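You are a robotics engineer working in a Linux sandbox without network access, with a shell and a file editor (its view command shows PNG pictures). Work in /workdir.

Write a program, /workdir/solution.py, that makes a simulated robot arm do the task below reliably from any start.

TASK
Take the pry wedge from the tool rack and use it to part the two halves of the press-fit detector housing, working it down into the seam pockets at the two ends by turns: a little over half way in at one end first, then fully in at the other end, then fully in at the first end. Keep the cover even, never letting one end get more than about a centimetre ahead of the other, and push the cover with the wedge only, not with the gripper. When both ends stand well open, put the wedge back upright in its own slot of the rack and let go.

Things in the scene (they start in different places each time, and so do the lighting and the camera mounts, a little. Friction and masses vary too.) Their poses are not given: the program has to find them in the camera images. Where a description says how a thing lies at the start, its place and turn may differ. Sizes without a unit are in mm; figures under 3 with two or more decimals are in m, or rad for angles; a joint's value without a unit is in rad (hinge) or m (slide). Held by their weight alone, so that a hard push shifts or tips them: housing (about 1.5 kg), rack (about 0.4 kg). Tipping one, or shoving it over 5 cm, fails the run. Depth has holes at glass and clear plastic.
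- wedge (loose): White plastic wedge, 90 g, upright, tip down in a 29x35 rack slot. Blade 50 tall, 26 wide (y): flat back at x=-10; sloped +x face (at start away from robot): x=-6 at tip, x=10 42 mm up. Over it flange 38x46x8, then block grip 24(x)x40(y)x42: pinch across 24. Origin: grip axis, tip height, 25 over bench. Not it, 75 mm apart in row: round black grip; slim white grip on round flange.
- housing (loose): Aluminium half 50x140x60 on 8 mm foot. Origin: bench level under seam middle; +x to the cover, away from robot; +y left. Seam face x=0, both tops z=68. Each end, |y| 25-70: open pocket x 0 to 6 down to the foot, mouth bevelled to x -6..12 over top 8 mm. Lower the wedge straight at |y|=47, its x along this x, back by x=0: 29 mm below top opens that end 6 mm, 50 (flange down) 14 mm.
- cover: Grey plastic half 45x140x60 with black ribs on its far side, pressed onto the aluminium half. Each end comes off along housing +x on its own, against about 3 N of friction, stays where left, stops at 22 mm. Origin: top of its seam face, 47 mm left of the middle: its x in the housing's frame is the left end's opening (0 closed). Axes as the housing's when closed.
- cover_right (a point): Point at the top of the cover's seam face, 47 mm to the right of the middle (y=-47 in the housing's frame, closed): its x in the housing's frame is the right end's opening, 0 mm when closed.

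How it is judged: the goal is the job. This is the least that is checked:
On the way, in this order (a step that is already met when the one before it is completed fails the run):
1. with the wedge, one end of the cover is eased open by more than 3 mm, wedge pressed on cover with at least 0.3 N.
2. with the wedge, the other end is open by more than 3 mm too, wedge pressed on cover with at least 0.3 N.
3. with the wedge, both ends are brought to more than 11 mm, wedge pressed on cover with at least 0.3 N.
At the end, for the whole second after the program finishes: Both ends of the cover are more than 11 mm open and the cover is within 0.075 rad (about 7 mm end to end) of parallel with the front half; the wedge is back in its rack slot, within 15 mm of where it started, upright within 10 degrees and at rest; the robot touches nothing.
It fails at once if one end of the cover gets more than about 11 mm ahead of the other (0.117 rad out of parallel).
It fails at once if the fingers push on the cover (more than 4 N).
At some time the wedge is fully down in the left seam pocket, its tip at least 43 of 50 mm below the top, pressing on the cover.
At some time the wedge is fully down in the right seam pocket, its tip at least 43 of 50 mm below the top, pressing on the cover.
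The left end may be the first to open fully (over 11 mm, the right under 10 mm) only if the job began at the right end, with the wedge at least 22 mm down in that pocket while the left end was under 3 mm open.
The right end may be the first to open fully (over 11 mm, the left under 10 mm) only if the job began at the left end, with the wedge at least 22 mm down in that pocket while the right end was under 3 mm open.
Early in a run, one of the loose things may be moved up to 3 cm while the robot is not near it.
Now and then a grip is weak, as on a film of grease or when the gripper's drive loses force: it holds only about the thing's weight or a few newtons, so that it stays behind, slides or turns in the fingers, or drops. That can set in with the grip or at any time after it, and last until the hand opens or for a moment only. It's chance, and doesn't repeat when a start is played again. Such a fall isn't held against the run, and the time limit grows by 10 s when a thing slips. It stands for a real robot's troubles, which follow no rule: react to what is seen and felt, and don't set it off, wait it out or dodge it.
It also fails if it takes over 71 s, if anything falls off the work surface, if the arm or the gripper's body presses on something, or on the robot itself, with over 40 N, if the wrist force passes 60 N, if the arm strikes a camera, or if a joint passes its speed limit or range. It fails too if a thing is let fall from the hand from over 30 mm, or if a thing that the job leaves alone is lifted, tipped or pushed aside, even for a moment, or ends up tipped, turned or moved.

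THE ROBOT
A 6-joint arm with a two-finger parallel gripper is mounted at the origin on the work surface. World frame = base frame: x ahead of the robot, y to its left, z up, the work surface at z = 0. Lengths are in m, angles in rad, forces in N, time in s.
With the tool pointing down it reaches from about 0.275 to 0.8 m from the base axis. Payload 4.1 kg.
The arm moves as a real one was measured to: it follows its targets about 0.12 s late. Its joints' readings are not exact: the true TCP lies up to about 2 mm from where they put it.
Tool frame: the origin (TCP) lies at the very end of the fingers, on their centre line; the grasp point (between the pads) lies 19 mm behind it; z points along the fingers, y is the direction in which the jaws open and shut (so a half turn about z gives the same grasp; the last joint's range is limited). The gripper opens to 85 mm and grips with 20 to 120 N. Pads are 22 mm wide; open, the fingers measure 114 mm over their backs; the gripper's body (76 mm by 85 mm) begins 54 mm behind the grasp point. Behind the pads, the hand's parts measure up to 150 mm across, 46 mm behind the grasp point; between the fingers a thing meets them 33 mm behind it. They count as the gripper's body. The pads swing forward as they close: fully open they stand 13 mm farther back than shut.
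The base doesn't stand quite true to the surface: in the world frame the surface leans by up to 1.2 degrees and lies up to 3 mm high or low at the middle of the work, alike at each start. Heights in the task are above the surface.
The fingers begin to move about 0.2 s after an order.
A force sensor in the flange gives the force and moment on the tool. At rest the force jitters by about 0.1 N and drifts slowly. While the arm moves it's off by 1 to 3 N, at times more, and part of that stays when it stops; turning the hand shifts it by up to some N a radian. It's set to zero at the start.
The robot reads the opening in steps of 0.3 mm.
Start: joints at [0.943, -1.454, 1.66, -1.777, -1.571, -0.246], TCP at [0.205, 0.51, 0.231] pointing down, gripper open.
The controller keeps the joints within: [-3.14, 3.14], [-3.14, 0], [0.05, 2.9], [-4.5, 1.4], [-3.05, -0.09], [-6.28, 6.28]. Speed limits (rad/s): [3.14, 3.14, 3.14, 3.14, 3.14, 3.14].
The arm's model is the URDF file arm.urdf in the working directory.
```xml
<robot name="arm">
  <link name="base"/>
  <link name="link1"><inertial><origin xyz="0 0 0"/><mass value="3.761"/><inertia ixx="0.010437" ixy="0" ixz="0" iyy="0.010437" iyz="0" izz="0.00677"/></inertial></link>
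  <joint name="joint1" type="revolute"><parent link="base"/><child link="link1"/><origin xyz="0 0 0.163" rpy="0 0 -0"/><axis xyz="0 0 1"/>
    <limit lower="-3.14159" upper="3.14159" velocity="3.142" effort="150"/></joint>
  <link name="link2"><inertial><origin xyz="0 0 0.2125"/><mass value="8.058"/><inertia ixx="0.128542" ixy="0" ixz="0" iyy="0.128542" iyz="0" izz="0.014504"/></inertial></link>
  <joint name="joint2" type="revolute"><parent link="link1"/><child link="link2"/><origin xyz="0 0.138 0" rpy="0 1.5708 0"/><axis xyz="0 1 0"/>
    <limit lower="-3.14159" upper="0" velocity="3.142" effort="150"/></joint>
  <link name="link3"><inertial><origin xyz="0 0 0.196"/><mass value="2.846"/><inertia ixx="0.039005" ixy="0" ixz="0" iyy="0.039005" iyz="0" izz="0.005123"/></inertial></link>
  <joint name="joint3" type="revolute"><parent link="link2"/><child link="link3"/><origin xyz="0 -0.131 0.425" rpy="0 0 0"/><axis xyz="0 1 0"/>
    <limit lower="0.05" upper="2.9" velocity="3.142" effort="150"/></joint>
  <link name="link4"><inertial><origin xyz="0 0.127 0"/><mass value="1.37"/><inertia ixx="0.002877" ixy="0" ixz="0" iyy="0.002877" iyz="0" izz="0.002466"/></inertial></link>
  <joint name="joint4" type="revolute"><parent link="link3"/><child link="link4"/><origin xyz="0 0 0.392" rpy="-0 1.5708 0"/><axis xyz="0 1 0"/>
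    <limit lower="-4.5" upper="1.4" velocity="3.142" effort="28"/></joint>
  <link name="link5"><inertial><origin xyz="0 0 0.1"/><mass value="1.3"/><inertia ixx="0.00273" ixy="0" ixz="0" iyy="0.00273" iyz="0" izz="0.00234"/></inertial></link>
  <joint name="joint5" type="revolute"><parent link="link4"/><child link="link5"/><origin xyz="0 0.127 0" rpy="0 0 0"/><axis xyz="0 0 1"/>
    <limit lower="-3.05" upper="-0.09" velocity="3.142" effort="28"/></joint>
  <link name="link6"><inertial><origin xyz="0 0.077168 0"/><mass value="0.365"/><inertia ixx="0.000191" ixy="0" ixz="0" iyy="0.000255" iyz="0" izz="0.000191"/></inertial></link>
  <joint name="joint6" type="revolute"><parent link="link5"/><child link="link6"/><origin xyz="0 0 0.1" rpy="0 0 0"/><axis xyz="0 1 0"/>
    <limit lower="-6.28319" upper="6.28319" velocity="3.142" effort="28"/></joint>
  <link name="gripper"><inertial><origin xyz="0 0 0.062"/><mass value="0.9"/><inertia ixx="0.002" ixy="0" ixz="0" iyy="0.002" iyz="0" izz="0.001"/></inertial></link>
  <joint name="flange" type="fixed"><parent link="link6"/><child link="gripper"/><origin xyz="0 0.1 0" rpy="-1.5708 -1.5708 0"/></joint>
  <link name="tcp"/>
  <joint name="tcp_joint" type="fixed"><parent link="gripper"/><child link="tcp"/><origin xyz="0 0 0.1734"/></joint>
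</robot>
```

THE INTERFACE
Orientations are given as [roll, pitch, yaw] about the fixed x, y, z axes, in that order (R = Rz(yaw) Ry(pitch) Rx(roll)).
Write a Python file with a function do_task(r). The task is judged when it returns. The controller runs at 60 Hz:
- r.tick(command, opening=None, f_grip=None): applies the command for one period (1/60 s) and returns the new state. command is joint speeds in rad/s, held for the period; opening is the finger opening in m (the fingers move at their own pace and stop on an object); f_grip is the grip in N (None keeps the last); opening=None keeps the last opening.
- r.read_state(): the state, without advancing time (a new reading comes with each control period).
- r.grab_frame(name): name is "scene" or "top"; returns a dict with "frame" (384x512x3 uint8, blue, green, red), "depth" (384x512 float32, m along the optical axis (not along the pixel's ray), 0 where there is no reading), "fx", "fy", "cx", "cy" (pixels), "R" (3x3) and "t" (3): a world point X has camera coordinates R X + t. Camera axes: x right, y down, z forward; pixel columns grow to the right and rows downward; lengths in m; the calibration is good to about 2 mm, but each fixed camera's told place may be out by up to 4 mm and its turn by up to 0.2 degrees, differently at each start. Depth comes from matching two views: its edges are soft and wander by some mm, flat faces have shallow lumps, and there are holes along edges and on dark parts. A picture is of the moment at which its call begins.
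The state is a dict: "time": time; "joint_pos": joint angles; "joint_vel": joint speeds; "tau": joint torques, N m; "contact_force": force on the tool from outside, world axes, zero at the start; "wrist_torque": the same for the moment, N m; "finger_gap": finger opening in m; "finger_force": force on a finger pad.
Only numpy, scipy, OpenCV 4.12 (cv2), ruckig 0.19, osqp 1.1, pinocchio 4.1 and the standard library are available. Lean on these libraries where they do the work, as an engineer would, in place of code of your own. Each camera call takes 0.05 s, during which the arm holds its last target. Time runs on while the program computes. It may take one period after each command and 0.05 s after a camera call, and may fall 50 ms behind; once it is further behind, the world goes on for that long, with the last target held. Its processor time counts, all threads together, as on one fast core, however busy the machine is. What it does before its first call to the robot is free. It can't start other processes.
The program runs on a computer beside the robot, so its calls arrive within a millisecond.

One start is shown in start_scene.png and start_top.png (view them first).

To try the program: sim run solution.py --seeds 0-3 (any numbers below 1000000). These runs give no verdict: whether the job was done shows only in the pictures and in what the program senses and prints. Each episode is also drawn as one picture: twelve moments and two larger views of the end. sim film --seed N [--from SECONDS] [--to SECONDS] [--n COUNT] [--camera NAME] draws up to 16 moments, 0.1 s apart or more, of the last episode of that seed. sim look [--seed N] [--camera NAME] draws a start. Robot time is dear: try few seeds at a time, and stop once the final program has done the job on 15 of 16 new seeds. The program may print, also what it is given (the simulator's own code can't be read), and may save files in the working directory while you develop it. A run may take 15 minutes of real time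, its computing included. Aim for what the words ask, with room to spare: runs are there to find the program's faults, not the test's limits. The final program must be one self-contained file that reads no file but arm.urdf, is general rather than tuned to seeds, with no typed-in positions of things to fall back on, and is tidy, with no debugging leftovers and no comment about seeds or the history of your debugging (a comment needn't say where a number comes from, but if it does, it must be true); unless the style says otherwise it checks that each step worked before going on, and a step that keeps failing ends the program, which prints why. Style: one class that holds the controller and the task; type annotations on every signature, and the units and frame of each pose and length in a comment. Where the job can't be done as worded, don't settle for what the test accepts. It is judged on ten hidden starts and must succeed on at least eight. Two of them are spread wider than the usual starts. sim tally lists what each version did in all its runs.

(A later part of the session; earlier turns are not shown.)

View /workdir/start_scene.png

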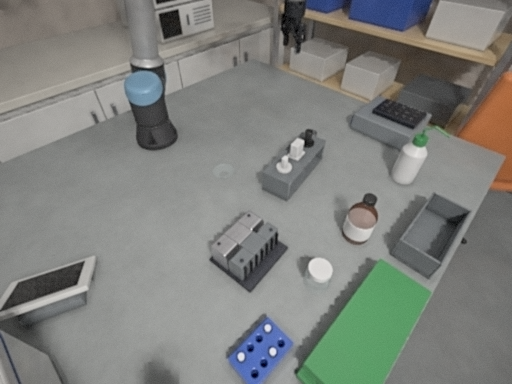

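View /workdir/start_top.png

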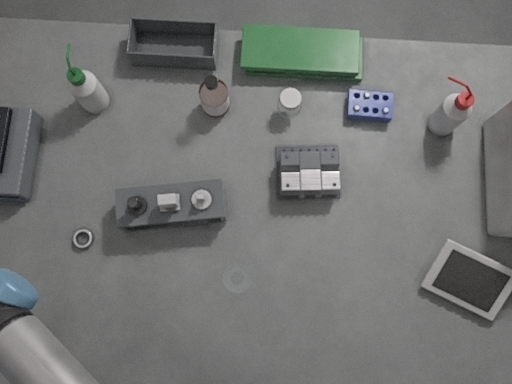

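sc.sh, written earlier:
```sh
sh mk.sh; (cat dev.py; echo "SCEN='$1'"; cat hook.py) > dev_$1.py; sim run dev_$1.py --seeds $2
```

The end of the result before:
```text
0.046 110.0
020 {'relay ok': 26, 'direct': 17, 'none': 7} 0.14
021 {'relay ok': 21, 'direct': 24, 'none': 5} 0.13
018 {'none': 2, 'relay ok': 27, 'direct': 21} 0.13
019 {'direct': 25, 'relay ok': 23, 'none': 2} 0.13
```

```bash
cd /workdir; sed -i 's/else .025)/else .045)/' hook.py; sh sc.sh slide 19; sh sc.sh full 20; sh sc.sh rack 21
for v in -0.0045 0.0055; do (cat dev.py; printf "\n_i=Dev.__init__\ndef _j(s,r):\n    _i(s,r);s.seam=$v\nDev.__init__=_j\n") > dev_seam.py; sim run dev_seam.py --seeds 22; done
```

```text
seed 19: ran (36.12 s, 0.52 s of it while the program computed)
  peaks (forces smoothed over 0.04 s; joint_speed as a share of its limit): {'wrist_N': 22.79, 'joint_speed': 0.52}
  printed:
       grasp 0.0 0.024 0
    3.7 s: ends open by 0.0 mm (left) and 0.0 mm (right)
       feel 8.1 True [-12.   47.   68.4]
       feel 11.3 False [10.4 47.  38. ]
       HOOK drop 12.3
    12.9 s: ends open by 7.0 mm (left) and -0.2 mm (right)
       feel 19.2 True [  9.9 -47.2  18.6]
    21.0 s: ends open by 7.2 mm (left) and 13.6 mm (right)
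       feel 27.1 True [10.5 47.  18.5]
    28.9 s: ends open by 13.2 mm (left) and 14.3 mm (right)
       feel 33.4 True [-196.4  278.7   25.1]
       let go 34.7 True True [-0.5  0.6  0. ] from home [-0.7  0.4  0. ]
    34.7 s: both ends are open and the wedge is back in its slot.
       data/run_022_4397.pkl
seed 19 drawn, picture: /workdir/pics/film_33_19.png
1 run
seed 20: ran (44.62 s, 0.82 s of it while the program computed)
  peaks (forces smoothed over 0.04 s; joint_speed as a share of its limit): {'wrist_N': 17.07, 'joint_speed': 0.63}
  printed:
       grasp 0.0 0.024 0
    3.6 s: ends open by 0.0 mm (left) and 0.0 mm (right)
       feel 9.2 True [-12.   47.   66.9]
       feel 12.8 False [ 9. 47. 38.]
    14.4 s: ends open by 6.2 mm (left) and 0.5 mm (right)
       feel 20.9 True [  7.9 -47.3  17.9]
       HOOK drop 20.9
    21.6 s: open the right end: the wedge has left the hand
       wedge 23.6 [ 493. -322.   18.] up [0. 0. 1.] inslot False [ -82.2 -596.4   -7. ]
       grasp 23.6 0.024 0
    28.4 s: ends open by 5.8 mm (left) and 15.2 mm (right)
       feel 34.5 True [ 7.8 46.8 18.3]
    36.3 s: ends open by 13.4 mm (left) and 14.7 mm (right)
       feel 41.9 True [-51.2 551.4  26.6]
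       let go 43.1 True True [2.1 0.5 0. ] from home [ 2.3 -0.   0. ]
    43.1 s: both ends are open and the wedge is back in its slot.
       low grip [(21.1, 0), (21.3, 0), (21.5, 0)]
       data/run_023_4304.pkl
seed 20 drawn, picture: /workdir/pics/film_34_20.png
1 run
seed 21: ran (46.94 s, 1.04 s of it while the program computed)
  peaks (forces smoothed over 0.04 s; joint_speed as a share of its limit): {'wrist_N': 18.6, 'joint_speed': 0.62}
  printed:
       grasp 0.0 0.024 0
    4.6 s: ends open by -0.0 mm (left) and 0.0 mm (right)
       HOOK drop 5.0
    7.4 s: ease the left end: the wedge has left the hand
       wedge 8.3 [ 407. -309.   25.] up [-0.  0.  1.] inslot True [ 2.8 -1.7  0. ]
       grasp 8.3 0.024 0
       feel 17.4 True [-12.1  47.   67.1]
       feel 20.6 False [10.2 47.  38. ]
    22.2 s: ends open by 6.7 mm (left) and -0.2 mm (right)
       feel 28.5 True [  9.4 -47.   18.1]
    30.4 s: ends open by 6.2 mm (left) and 15.4 mm (right)
       feel 36.4 True [10.8 47.  17.9]
    38.1 s: ends open by 13.7 mm (left) and 13.8 mm (right)
       feel 44.2 True [-143.4 -413.1   26.1]
       let go 45.5 True True [1.3 0.1 0. ] from home [0.9 0.7 0. ]
    45.5 s: both ends are open and the wedge is back in its slot.
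       low grip [(5.2, 0), (5.4, 0), (5.6, 0)]
       data/run_024_4464.pkl
seed 21 drawn, picture: /workdir/pics/film_35_21.png
1 run
seed 22: ran (39.53 s, 0.62 s of it while the program computed)
  peaks (forces smoothed over 0.04 s; joint_speed as a share of its limit): {'wrist_N': 17.13, 'joint_speed': 0.63}
  printed:
       grasp 0.0 0.024 0
    4.0 s: ends open by 0.0 mm (left) and 0.0 mm (right)
    6.3 s: ease the left end: the housing has been moved
    7.5 s: ends open by 0.1 mm (left) and 0.8 mm (right)
       feel 10.6 True [-12.   47.   68.1]
       feel 14.3 False [ 7.8 47.  38. ]
    15.9 s: ends open by 6.0 mm (left) and 0.3 mm (right)
       feel 22.4 True [  9.8 -47.2  18.2]
    24.3 s: ends open by 6.6 mm (left) and 14.6 mm (right)
       feel 30.4 True [10.4 46.9 18.1]
    32.1 s: ends open by 12.5 mm (left) and 13.5 mm (right)
       feel 36.8 True [ 71.4 320.1  25.1]
       let go 38.0 True True [1.1 0.  0. ] from home [ 0.4 -0.6  0. ]
    38.0 s: both ends are open and the wedge is back in its slot.
       data/run_025_5367.pkl
seed 22 drawn, picture: /workdir/pics/film_36_22.png
1 run
seed 22: ran (40.24 s, 0.53 s of it while the program computed)
  peaks (forces smoothed over 0.04 s; joint_speed as a share of its limit): {'wrist_N': 16.76, 'joint_speed': 0.63}
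  printed:
       grasp 0.0 0.024 0
    3.9 s: ends open by 0.0 mm (left) and 0.0 mm (right)
    6.3 s: ease the left end: the housing has been moved
    7.4 s: ends open by 0.1 mm (left) and 0.9 mm (right)
       feel 10.6 True [-12.   47.   68.1]
       feel 15.1 False [11.2 47.  38. ]
    16.7 s: ends open by 6.0 mm (left) and 0.6 mm (right)
       feel 23.0 True [ 11.7 -47.2  18.2]
    24.9 s: ends open by 6.3 mm (left) and 15.2 mm (right)
       feel 31.2 True [11.4 46.8 18.1]
    32.9 s: ends open by 13.4 mm (left) and 13.6 mm (right)
       feel 37.6 True [ 60.4 320.5  25. ]
       let go 38.8 True True [1.3 0.1 0. ] from home [ 0.3 -0.8  0. ]
    38.8 s: both ends are open and the wedge is back in its slot.
       data/run_026_5367.pkl
seed 22 drawn, picture: /workdir/pics/film_37_22.png
1 run
```

```bash
cd /workdir; cat head.py
```

```bash
cd /workdir; sed -n 1,350p body.py
```

```bash
cd /workdir; sed -n '351,$p' body.py
```

```text
"""Part the press-fit detector housing with the pry wedge, then put the wedge back.

Units are m, rad, N and s. Poses are 4x4 matrices. Unless a comment says otherwise, poses and
points are in the bench frame: the base frame, tilted and raised so that the work surface is z = 0.
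"""
from functools import cache
from typing import Any, Callable, Optional

import cv2
import numpy as np
import pinocchio as pin
import ruckig
from scipy import ndimage
from scipy.spatial import ConvexHull
from scipy.spatial.transform import Rotation

Array = np.ndarray
View = dict[str, Any]  # a camera picture, its "R" and "t" taking bench points to camera coordinates

DT = 1 / 60  # s, control period
UP = np.array([0.0, 0.0, 1.0])

# Wedge, m in its own frame: blade, flange and grip, each an (x, z) outline and a half width in y.
WEDGE_PARTS = (
    (((-0.010, 0.0), (-0.006, 0.0), (0.010, 0.042), (0.010, 0.050), (-0.010, 0.050)), 0.013),
    (((-0.019, 0.050), (0.019, 0.050), (0.019, 0.058), (-0.019, 0.058)), 0.023),
    (((-0.012, 0.058), (0.012, 0.058), (0.012, 0.100), (-0.012, 0.100)), 0.020),
)
WEDGE_MIDDLE = np.array([0.0, 0.0, 0.060])  # m, wedge frame
BLADE_LENGTH = 0.050  # m, tip to flange
GRIP_WIDTHS = (0.024, 0.040)  # m, across x and y
BLADE_BACK = -0.010  # m, x of the flat back in the wedge frame

# Rack, m in its own frame (origin on the bench under the middle slot, y along the row).
RACK_HALF = (0.045, 0.125)  # half size in x and y, measured in the pictures
RACK_TOP = 0.075
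SLOT_PITCH = 0.075

# Housing, m in its own frame.
HOUSING_TOP = 0.068
HOUSING_HALF = (0.0475, 0.070)  # half size of the closed block in x and y
POCKET_Y = 0.047
SCREW_Y, FRONT_SCREW_X, COVER_SCREW_X = 0.055, -0.038, 0.033  # measured in the pictures


# Seeing.
CAMERAS = ("top", "scene")
WEDGE_SEEN, HOUSING_SEEN, COVER_SEEN = 0.45, 0.3, 0.2  # least quality of a fit that is believed
WEDGE_SURE, HOUSING_SURE = 0.5, 0.48  # least quality at which a fit near the last known pose needs no wider search
SLOT_DOUBT = (0.002, 0.002, 2e-4, 1e-3, 1e-3, 0.03)  # m and rad, of the wedge's pose in a slot
NEARBY_YAWS = np.radians(np.arange(-24, 25, 6))  # rad, tried about the last known heading

# The job.
LEFT, RIGHT = 0, 1
HALF_DEPTH = 0.030  # m, tip below the housing's top in the first stroke
HALF_OPEN = 0.0052  # m, least opening after that stroke
FULL_OPEN = 0.0115  # m, least opening after a full stroke
TRIES = 5

# The hand.
GRIP_FORCE = 80.0  # N
PAD_BACK = 0.019  # m, grasp point behind the TCP
GRASP_Z = 0.084  # m, grasp point in the wedge frame
FINGER_ROOM = 0.016  # m, opening beyond the pinched width
RACK_OPENING = 0.054  # m, for taking the wedge from its slot
# Ways to pinch the wedge, best first: the hand's lean from the wedge's axis (degrees), z of the grasp
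# point (m, wedge frame), the axis pinched across (0: x, 1: y) and the width there (m).
HOLDS = ([(lean, GRASP_Z, across, GRIP_WIDTHS[across]) for lean in (0, 20, 35, 45, 60, 75, 90) for across in (0, 1)]
         + [(lean, *part) for part in ((0.054, 0, 0.038), (0.054, 1, 0.046), (0.032, 1, 0.026))
            for lean in (90, 110, 130)])
CARRY_ROOM = 0.036  # m, under the tip: about as far as the wedge can slide before it is lost


def pose(position: Any = (0.0, 0.0, 0.0), turn: Any = (0.0, 0.0, 0.0)) -> Array:
    """Pose from a position (m) and a rotation vector (rad), both in the parent frame."""
    result = np.eye(4)
    result[:3, :3] = pin.exp3(np.asarray(turn, float))
    result[:3, 3] = position
    return result


def carry(frame: Array, points: Array) -> Array:
    """Points (m) given in `frame`, expressed in its parent frame."""
    return points @ frame[:3, :3].T + frame[:3, 3]


def raised(frame: Array, height: float) -> Array:
    """A pose moved up by `height` (m)."""
    return pose(UP * height) @ frame


def turn_between(start: Array, goal: Array) -> Array:
    """Rotation vector (rad, parent frame) that turns one pose to another."""
    return pin.log3(goal[:3, :3] @ start[:3, :3].T)


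def blend(start: Array, goal: Array, share: float) -> Array:
    """The pose a share of the way along the straight move between two poses."""
    result = pose(turn=share * turn_between(start, goal)) @ start
    result[:3, 3] = start[:3, 3] + share * (goal[:3, 3] - start[:3, 3])
    return result


def yaw_of(frame: Array) -> float:
    """Heading (rad) of a pose's x axis."""
    return float(np.arctan2(frame[1, 0], frame[0, 0]))


def project(view: View, points: Array) -> tuple[Array, Array]:
    """Pixels (column, row) and depths (m along the optical axis) of bench points."""
    local = points @ view["R"].T + view["t"]
    return local[..., :2] / local[..., 2:] * view["focal"] + view["centre"], local[..., 2]


def sample(image: Array, pixels: Array, mode: int = cv2.INTER_LINEAR) -> Array:
    """Image values at a two-dimensional table of pixels."""
    return cv2.remap(image, pixels.astype(np.float32), None, mode, borderMode=cv2.BORDER_REPLICATE)


def cloud(view: View, step: int = 1) -> Array:
    """Bench points (m) of the pixels that have a depth."""
    depth = view["depth"][::step, ::step]
    rows, columns = np.nonzero(depth)
    rays = np.c_[(np.c_[columns, rows] * step - view["centre"]) / view["focal"], np.ones(len(rows))]
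    return (rays * depth[rows, columns, None] - view["t"]) @ view["R"]


def eye(view: View) -> Array:
    """Position of the camera (m)."""
    return -view["R"].T @ view["t"]


def maximise(score: Callable[[Array, Array], Array], spread: Any, rounds: int = 10,
             count: int = 150) -> tuple[Array, float]:
    """Cross-entropy search about zero; `score` gets the trial vectors and their present mean."""
    random = np.random.default_rng(0)
    spread = np.asarray(spread, float)
    mean, covariance = np.zeros(len(spread)), np.eye(len(spread))
    for _ in range(rounds):
        trials = mean + random.standard_normal((count, len(mean))) @ np.linalg.cholesky(covariance).T
        values = score(trials * spread, mean * spread)
        order = np.argsort(-values)[:count // 7]
        mean = trials[order].mean(0)
        covariance = 0.25 * covariance + 0.75 * np.cov(trials[order].T)
    return mean * spread, float(values[order].mean())


def wedge_model() -> dict[str, Any]:
    """Face planes, face samples and edge samples of the wedge (m, wedge frame)."""
    planes, faces, edges, corners = [], [], [], []

    def between(start: Array, end: Array, pitch: float) -> Array:
        count = max(1, round(np.linalg.norm(end - start) / pitch))
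        return start + (np.arange(count)[:, None] + 0.5) / count * (end - start)

    for outline, half in WEDGE_PARTS:
        ring, across = np.array([(x, 0.0, z) for x, z in outline]), np.array([0.0, half, 0.0])
        corners.append(np.r_[ring - across, ring + across])
        planes.append(np.unique(ConvexHull(corners[-1]).equations.round(7), axis=0))
        for start, end in zip(ring, np.roll(ring, -1, 0)):
            along = (end - start) / np.linalg.norm(end - start)
            for side in (-across, across):
                edges += [(*p, *along) for p in between(start + side, end + side, 0.005)]
            edges += [(*p, 0, 1, 0) for p in between(start - across, start + across, 0.005)]
            faces += [(*p, along[2], 0, -along[0]) for q in between(start, end, 0.009)
                      for p in between(q - across, q + across, 0.009)]
        low, high = ring.min(0), ring.max(0)
        for q in between(low, np.array([high[0], 0, low[2]]), 0.008):
            for p in between(q, np.array([q[0], 0, high[2]]), 0.008):
                if (planes[-1] @ (*p, 1)).max() < 0:
                    faces += [(*(p + side * across), 0, side, 0) for side in (-1, 1)]
    return {"planes": planes, "faces": np.array(faces), "edges": np.array(edges),
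            "corners": np.concatenate(corners)}


WEDGE = wedge_model()


def hidden(points: Array, camera: Array) -> Array:
    """Which points the wedge hides from a camera position (all in m, wedge frame)."""
    result = np.zeros(len(points), bool)
    for planes in WEDGE["planes"]:
        rate = (camera - points) @ planes[:, :3].T
        crossing = -(points @ planes[:, :3].T + planes[:, 3] + 2e-4) / np.where(rate == 0, 1e-12, rate)
        result |= np.where(rate < 0, crossing, 0).max(1) < np.where(rate >= 0, crossing, 1).min(1)
    return result


def wedge_match(view: View, poses: Array, mean: Array, above: float) -> tuple[Array, float]:
    """Evidence in one picture for each wedge pose near `mean`, and the most there could be.

    Only the part of the wedge with z > `above` (m, wedge frame) is used.
    """
    camera = carry(np.linalg.inv(mean), eye(view))
    turns, places = poses[:, :3, :3].transpose(0, 2, 1), poses[:, None, :3, 3]

    def visible(samples: Array) -> Array:
        samples = samples[(samples[:, 2] > above) & ~hidden(samples[:, :3], camera)]
        if len(samples) == 0:
            return samples
        pixels, depth = project(view, carry(mean, samples[None, :, :3]))
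        seen = sample(view["depth"], pixels, cv2.INTER_NEAREST)
        return samples[((seen == 0) | (seen > depth - 0.018))[0]]

    edges, faces = visible(WEDGE["edges"]), visible(WEDGE["faces"])
    if min(len(edges), len(faces)) < 5:
        return np.zeros(len(poses)), 0.0
    along = (project(view, carry(mean, edges[:, :3] + 1e-3 * edges[:, 3:]))[0]
             - project(view, carry(mean, edges[:, :3]))[0])
    length = np.linalg.norm(along, axis=1)
    along *= 0.8 / length[:, None]
    pixels = project(view, edges[:, :3] @ turns + places)[0]
    across, lengthwise = (np.abs(sample(view["grey"], pixels + step) - sample(view["grey"], pixels - step))
                          for step in (along[:, ::-1] * (1, -1), along))
    edge_weight = length / length.max()

    rays = camera - faces[:, :3]
    facing = np.abs((rays * faces[:, 3:]).sum(1)) / np.linalg.norm(rays, axis=1)
    pixels, depth = project(view, faces[:, :3] @ turns + places)
    seen = sample(view["depth"], pixels, cv2.INTER_NEAREST)
    agreement = np.where(seen > 0, 1 / (1 + ((seen - depth) / 0.008) ** 2), 0.3)
    evidence = (across / (across + 2 * lengthwise + 10)) @ edge_weight + agreement @ facing
    return evidence, float(edge_weight.sum() + facing.sum())


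def fit_wedge(views: list[View], guess: Array, spread: Any, above: float = -np.inf,
              rounds: int = 12, count: int = 150) -> tuple[Array, float]:
    """Wedge pose near `guess` and its quality from 0 to 1.

    `spread` is the doubt in the guess: x, y, z (m) and the turns about them (rad), wedge frame.
    """
    def poses(trials: Array) -> Array:
        change = np.tile(np.eye(4), (len(trials), 1, 1))
        change[:, :3, :3] = Rotation.from_rotvec(trials[:, 3:]).as_matrix()
        change[:, :3, 3] = trials[:, :3] + WEDGE_MIDDLE - change[:, :3, :3] @ WEDGE_MIDDLE
        return guess @ change

    def score(trials: Array, mean: Array) -> Array:
        matches = [wedge_match(view, poses(trials), poses(mean[None])[0], above) for view in views]
        return sum(m[0] for m in matches) / max(sum(m[1] for m in matches), 20.0)

    best, quality = maximise(score, spread, rounds, count)
    return poses(best[None])[0], quality


def contrast_marks(lines: Any, screw_x: float) -> Array:
    """Pairs of a bright and a dark point on the top of one half (m, housing frame, closed).

    Each line is a start, an end and the direction to its bright side, and is mirrored in y.
    """
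    pairs = []
    for start, end, bright in lines:
        count = round(np.linalg.norm(np.subtract(end, start)) / 0.004)
        offset = 0.0018 * np.array(bright)
        pairs += [(p + offset, p - offset) for p in np.linspace(start, end, count)]
    screw = np.array([screw_x, SCREW_Y])
    pairs += [(screw + 0.006 * np.array([np.cos(a), np.sin(a)]), screw)
              for a in np.linspace(0, 2 * np.pi, 40, endpoint=False)]
    return np.r_[np.array(pairs), np.array(pairs) * (1, -1)]


FRONT_MARKS = contrast_marks((((-0.006, 0.029), (-0.006, 0.066), (-1, 0)),
                              ((-0.046, 0.070), (-0.010, 0.070), (0, -1))), FRONT_SCREW_X)
COVER_MARKS = contrast_marks((((0.012, 0.029), (0.012, 0.066), (1, 0)),
                              ((0.045, 0.002), (0.045, 0.066), (-1, 0))), COVER_SCREW_X)


def mark_contrast(view: View, housing: Array, marks: Array, shifts: Array) -> Array:
    """Mean contrast (-1 to 1) of the marks for each shift (x, y in m, yaw in rad; housing frame)."""
    x, y = marks.reshape(-1, 2).T
    cos, sin = np.cos(shifts[:, 2:]), np.sin(shifts[:, 2:])
    points = np.stack([shifts[:, :1] + cos * x - sin * y, shifts[:, 1:2] + sin * x + cos * y,
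                       np.full((len(shifts), len(x)), HOUSING_TOP)], -1)
    grey = sample(view["grey"], project(view, carry(housing, points))[0])
    step = grey[:, ::2] - grey[:, 1::2]
    return (step / (np.abs(step) + 50)).mean(1)


def fit_housing(view: View, guess: Array) -> tuple[Array, float]:
    """Pose of the aluminium half near `guess`, and the contrast of its marks there."""
    grid = np.mgrid[-0.012:0.0121:0.002, -0.008:0.0081:0.002, -0.1:0.101:0.025].reshape(3, -1).T
    start = grid[mark_contrast(view, guess, FRONT_MARKS, grid).argmax()]
    step, quality = maximise(lambda trials, _: mark_contrast(view, guess, FRONT_MARKS, start + trials),
                             (0.001, 0.001, 0.015), 6, 80)
    x, y, yaw = start + step
    return guess @ pose((x, y, 0), yaw * UP), quality


def fit_cover(view: View, housing: Array) -> tuple[Array, float]:
    """Openings of the left and right ends (m along the housing's x), and the marks' contrast."""
    grid = np.mgrid[-0.002:0.0231:0.001, 0:1, -0.14:0.141:0.02].reshape(3, -1).T
    start = grid[mark_contrast(view, housing, COVER_MARKS, grid).argmax()]
    step, quality = maximise(lambda trials, _: mark_contrast(view, housing, COVER_MARKS, start + trials),
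                             (0.001, 0.001, 0.015), 6, 80)
    x, _, yaw = start + step
    return x + np.array([-POCKET_Y, POCKET_Y]) * np.sin(yaw), quality


MAP_CORNER = np.array([0.10, -0.60])  # m, x and y of the first cell of a height map
MAP_CELL = 0.004  # m
MAP_SHAPE = (200, 300)
MAP_POINTS = np.dstack([*(MAP_CORNER[:, None, None] + np.indices(MAP_SHAPE) * MAP_CELL), np.zeros(MAP_SHAPE)])
UNSEEN = -1.0  # height map value where the camera has no reading


def map_cells(points: Array) -> tuple[Array, Array]:
    """Row and column of the map cell under each point (m); the border cell for points off the map."""
    cells = np.rint((points[..., :2] - MAP_CORNER) / MAP_CELL).astype(int)
    return cells[..., 0].clip(0, MAP_SHAPE[0] - 1), cells[..., 1].clip(0, MAP_SHAPE[1] - 1)


def height_map(view: View) -> Array:
    """Height (m) of what the camera sees over each cell of the bench."""
    points = cloud(view)
    heights = np.full(MAP_SHAPE, UNSEEN, np.float32)
    np.maximum.at(heights, map_cells(points), points[:, 2].astype(np.float32))
    heights[[0, -1]] = heights[:, [0, -1]] = UNSEEN
    return cv2.medianBlur(heights, 3)


def widen(heights: Array, radius: float) -> Array:
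    """Height map with everything in it grown sideways by `radius` (m)."""
    size = 2 * round(radius / MAP_CELL) + 1
    return cv2.dilate(heights, cv2.getStructuringElement(cv2.MORPH_ELLIPSE, (size, size)))


def within(frame: Array, points: Array, half: Any) -> Array:
    """Which points lie over the rectangle of half size `half` (m, x and y) about a level frame."""
    return (np.abs((points - frame[:3, 3]) @ frame[:3, :2]) < half).all(-1)


def find_block(mask: Array, half: tuple[float, float], yaws: Array) -> tuple[Array, float]:
    """Pose of the free-standing rectangle of half size `half` (m) that best fits a map's mask.

    Tries each of `yaws` (rad). Also returns the fit, 1 being perfect.
    """
    rim = 0.014  # m, the band round the rectangle that should be free
    reach = int((np.hypot(*half) + rim) / MAP_CELL) + 1
    x, y = np.mgrid[-reach:reach + 1, -reach:reach + 1] * MAP_CELL
    best = (-np.inf, 0.0, (0, 0))
    for yaw in yaws:
        out = np.maximum(np.abs(x * np.cos(yaw) + y * np.sin(yaw)) - half[0],
                         np.abs(y * np.cos(yaw) - x * np.sin(yaw)) - half[1])
        inner, band = out < 0, (out >= 0) & (out < rim)
        kernel = (inner / inner.sum() - band / band.sum()).astype(np.float32)
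        _, value, _, cell = cv2.minMaxLoc(cv2.filter2D(mask.astype(np.float32), -1, kernel,
                                                       borderType=cv2.BORDER_CONSTANT))
        best = max(best, (value, yaw, cell[::-1]))
    value, yaw, cell = best
    return pose((*(MAP_CORNER + np.array(cell) * MAP_CELL), 0), yaw * UP), value


def fit_rack(view: View, guess: Array) -> Array:
    """Pose of the rack, from the outline of the points at the height of its top."""
    points = carry(np.linalg.inv(guess), cloud(view))
    points = points[(np.abs(points[:, :2]) < np.add(RACK_HALF, 0.015)).all(1)
                    & (np.abs(points[:, 2] - RACK_TOP) < 0.012)]

    def inside(trials: Array, _: Array) -> Array:
        x, y = points[:, 0] - trials[:, :1], points[:, 1] - trials[:, 1:2]
        cos, sin = np.cos(trials[:, 2:]), np.sin(trials[:, 2:])
        out = np.maximum(np.abs(cos * x + sin * y) - RACK_HALF[0], np.abs(cos * y - sin * x) - RACK_HALF[1])
        return -np.clip(out + 0.004, 0, 0.008).sum(1)

    points = points[(np.abs(points[:, :2]) > np.subtract(RACK_HALF, 0.02)).any(1)]
    (x, y, yaw), _ = maximise(inside, (0.002, 0.002, 0.03), 6, 50)
    return guess @ pose((x, y, 0), yaw * UP)


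def fit_plane(view: View) -> Array:
    """The work surface as z = a x + b y + c (m, in the frame of the view): returns a, b, c."""
    points = cloud(view, 3)
    points = points[(np.abs(points - (0.48, 0, 0)) < (0.28, 0.4, 0.03)).all(1)]
    terms = np.c_[points[:, :2], np.ones(len(points))]
    flat = np.ones(len(points), bool)
    for tolerance in (0.010, 0.006, 0.004, 0.004, 0.004):
        plane = np.linalg.lstsq(terms[flat], points[flat, 2], rcond=None)[0]
        flat = np.abs(terms @ plane - points[:, 2]) < tolerance
    return plane


def plane_pose(plane: Array) -> Array:
    """Frame on the plane z = a x + b y + c (m) whose z is its normal."""
    return pose((0, 0, plane[2]), (np.arctan(plane[1]), -np.arctan(plane[0]), 0))


def make_view(picture: dict[str, Any], bench: Array) -> View:
    """View of a picture; `bench` is the bench frame in the world as that camera reckons it."""
    grey = cv2.GaussianBlur(picture["frame"].astype(np.float32).mean(2), (0, 0), 0.6)
    return {"grey": grey, "depth": picture["depth"], "R": picture["R"] @ bench[:3, :3],
            "t": picture["R"] @ bench[:3, 3] + picture["t"],
            "focal": np.array([picture["fx"], picture["fy"]]),
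            "centre": np.array([picture["cx"], picture["cy"]])}


def has_moved(then: View, now: View, frame: Array, half: Any, top: float) -> bool:
    """Whether the camera now sees past where the top of a block was.

    The block has the level pose `frame`, half size `half` (m) and height `top` (m).
    """
    points = cloud(then)
    points = points[(np.abs(points[:, 2] - top) < 0.006) & within(frame, points, np.add(half, 0.005))]
    if len(points) == 0:
        return False
    pixels, depth = project(then, points[None])
    return bool(np.mean(sample(now["depth"], pixels, cv2.INTER_NEAREST) > depth + 0.020) > 0.03)


def without_wedge(view: View, wedge: Array) -> View:
    """The view with no depth in and around the outline of a wedge at the given pose."""
    outline = cv2.convexHull(project(view, carry(wedge, WEDGE["corners"]))[0].astype(np.int32))
    depth = view["depth"].copy()
    cv2.fillConvexPoly(depth, outline, 0.0)
    cv2.polylines(depth, [outline], True, 0.0, 7)
    return {**view, "depth": depth}


def about_middle(wedge: Array, turn: Any) -> Array:
    """A wedge pose turned about the wedge's middle by a rotation vector (rad, wedge frame)."""
    return wedge @ pose(WEDGE_MIDDLE, turn) @ pose(-WEDGE_MIDDLE)


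def aligning(direction: Array, goal: Array) -> Array:
    """Rotation vector (rad) of the least turn from one unit vector to another."""
    return np.cross(direction, goal) / np.sinc(np.arccos(min(direction @ goal, 1.0)) / np.pi)


def lying(wedge: Array, floor: float) -> Array:
    """The wedge laid on a level `floor` (height, m), on flange and grip, on the side nearest to down."""
    sides = ConvexHull(WEDGE["corners"]).equations[:, :3]
    sides = sides[(sides[:, 2] > 0.01) & (sides[:, 2] < 0.5)]
    down = -wedge[2, :3]
    wedge = about_middle(wedge, aligning(sides[np.argmax(sides @ down)], down))
    return raised(wedge, floor - carry(wedge, WEDGE["corners"])[:, 2].min())


def settled(wedge: Array) -> Array:
    """The pose of rest, lying or standing on its flange, that a fitted pose is near; else that pose."""
    upright = about_middle(wedge, aligning(UP, wedge[2, :3]))
    rests = [lying(wedge, floor) for floor in (0.0, HOUSING_TOP, RACK_TOP)]
    rests += [raised(upright, top - BLADE_LENGTH - upright[2, 3]) for top in (HOUSING_TOP, RACK_TOP)]
    shifts = [np.linalg.norm(carry(rest - wedge, WEDGE["corners"]), axis=1).max() for rest in rests]
    return rests[np.argmin(shifts)] if min(shifts) < 0.008 else wedge


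def grasp_pose(across: int, flip: bool, lean: float = 0.0, back: float = 0.0, height: float = GRASP_Z) -> Array:
    """TCP pose in the wedge frame for a pinch across the wedge's x (0) or y (1).

    `flip` swaps the fingers. The hand leans by `lean` (rad) from the wedge's axis, about the line between
    the pads. The grasp point lies `height` (m) up that axis and `back` (m) off it, towards the hand.
    """
    frame = pose((0, 0, height), UP * np.pi / 2 * (1 - across)) @ pose(turn=(np.pi, 0, 0))
    frame = frame @ pose((-np.sign(lean) * back, 0, 0), (0, lean, 0))
    return frame @ pose((0, 0, PAD_BACK), UP * np.pi * flip)


@cache
def hand_points(opening: float) -> Array:
    """Points on the outside of the hand (m, tool frame) at an opening (m)."""
    inner = opening / 2
    layers = np.array([  # distance behind the TCP, half size in x, least and most |y|
        (0.0, 0.011, inner, inner + 0.012), (0.038, 0.013, inner, inner + 0.018), (0.065, 0.020, 0.030, 0.075),
        (0.073, 0.038, 0.0, 0.043), (0.121, 0.038, 0.0, 0.043), (0.170, 0.040, 0.0, 0.043)])
    layers = np.concatenate([np.linspace(a, b, 4) for a, b in zip(layers, layers[1:])])
    return np.array([(sx * x, sy * y, -behind) for behind, x, near, far in layers
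                     for y in (near, (near + far) / 2, far) for sx in (-1, 0, 1) for sy in (-1, 1)])
```

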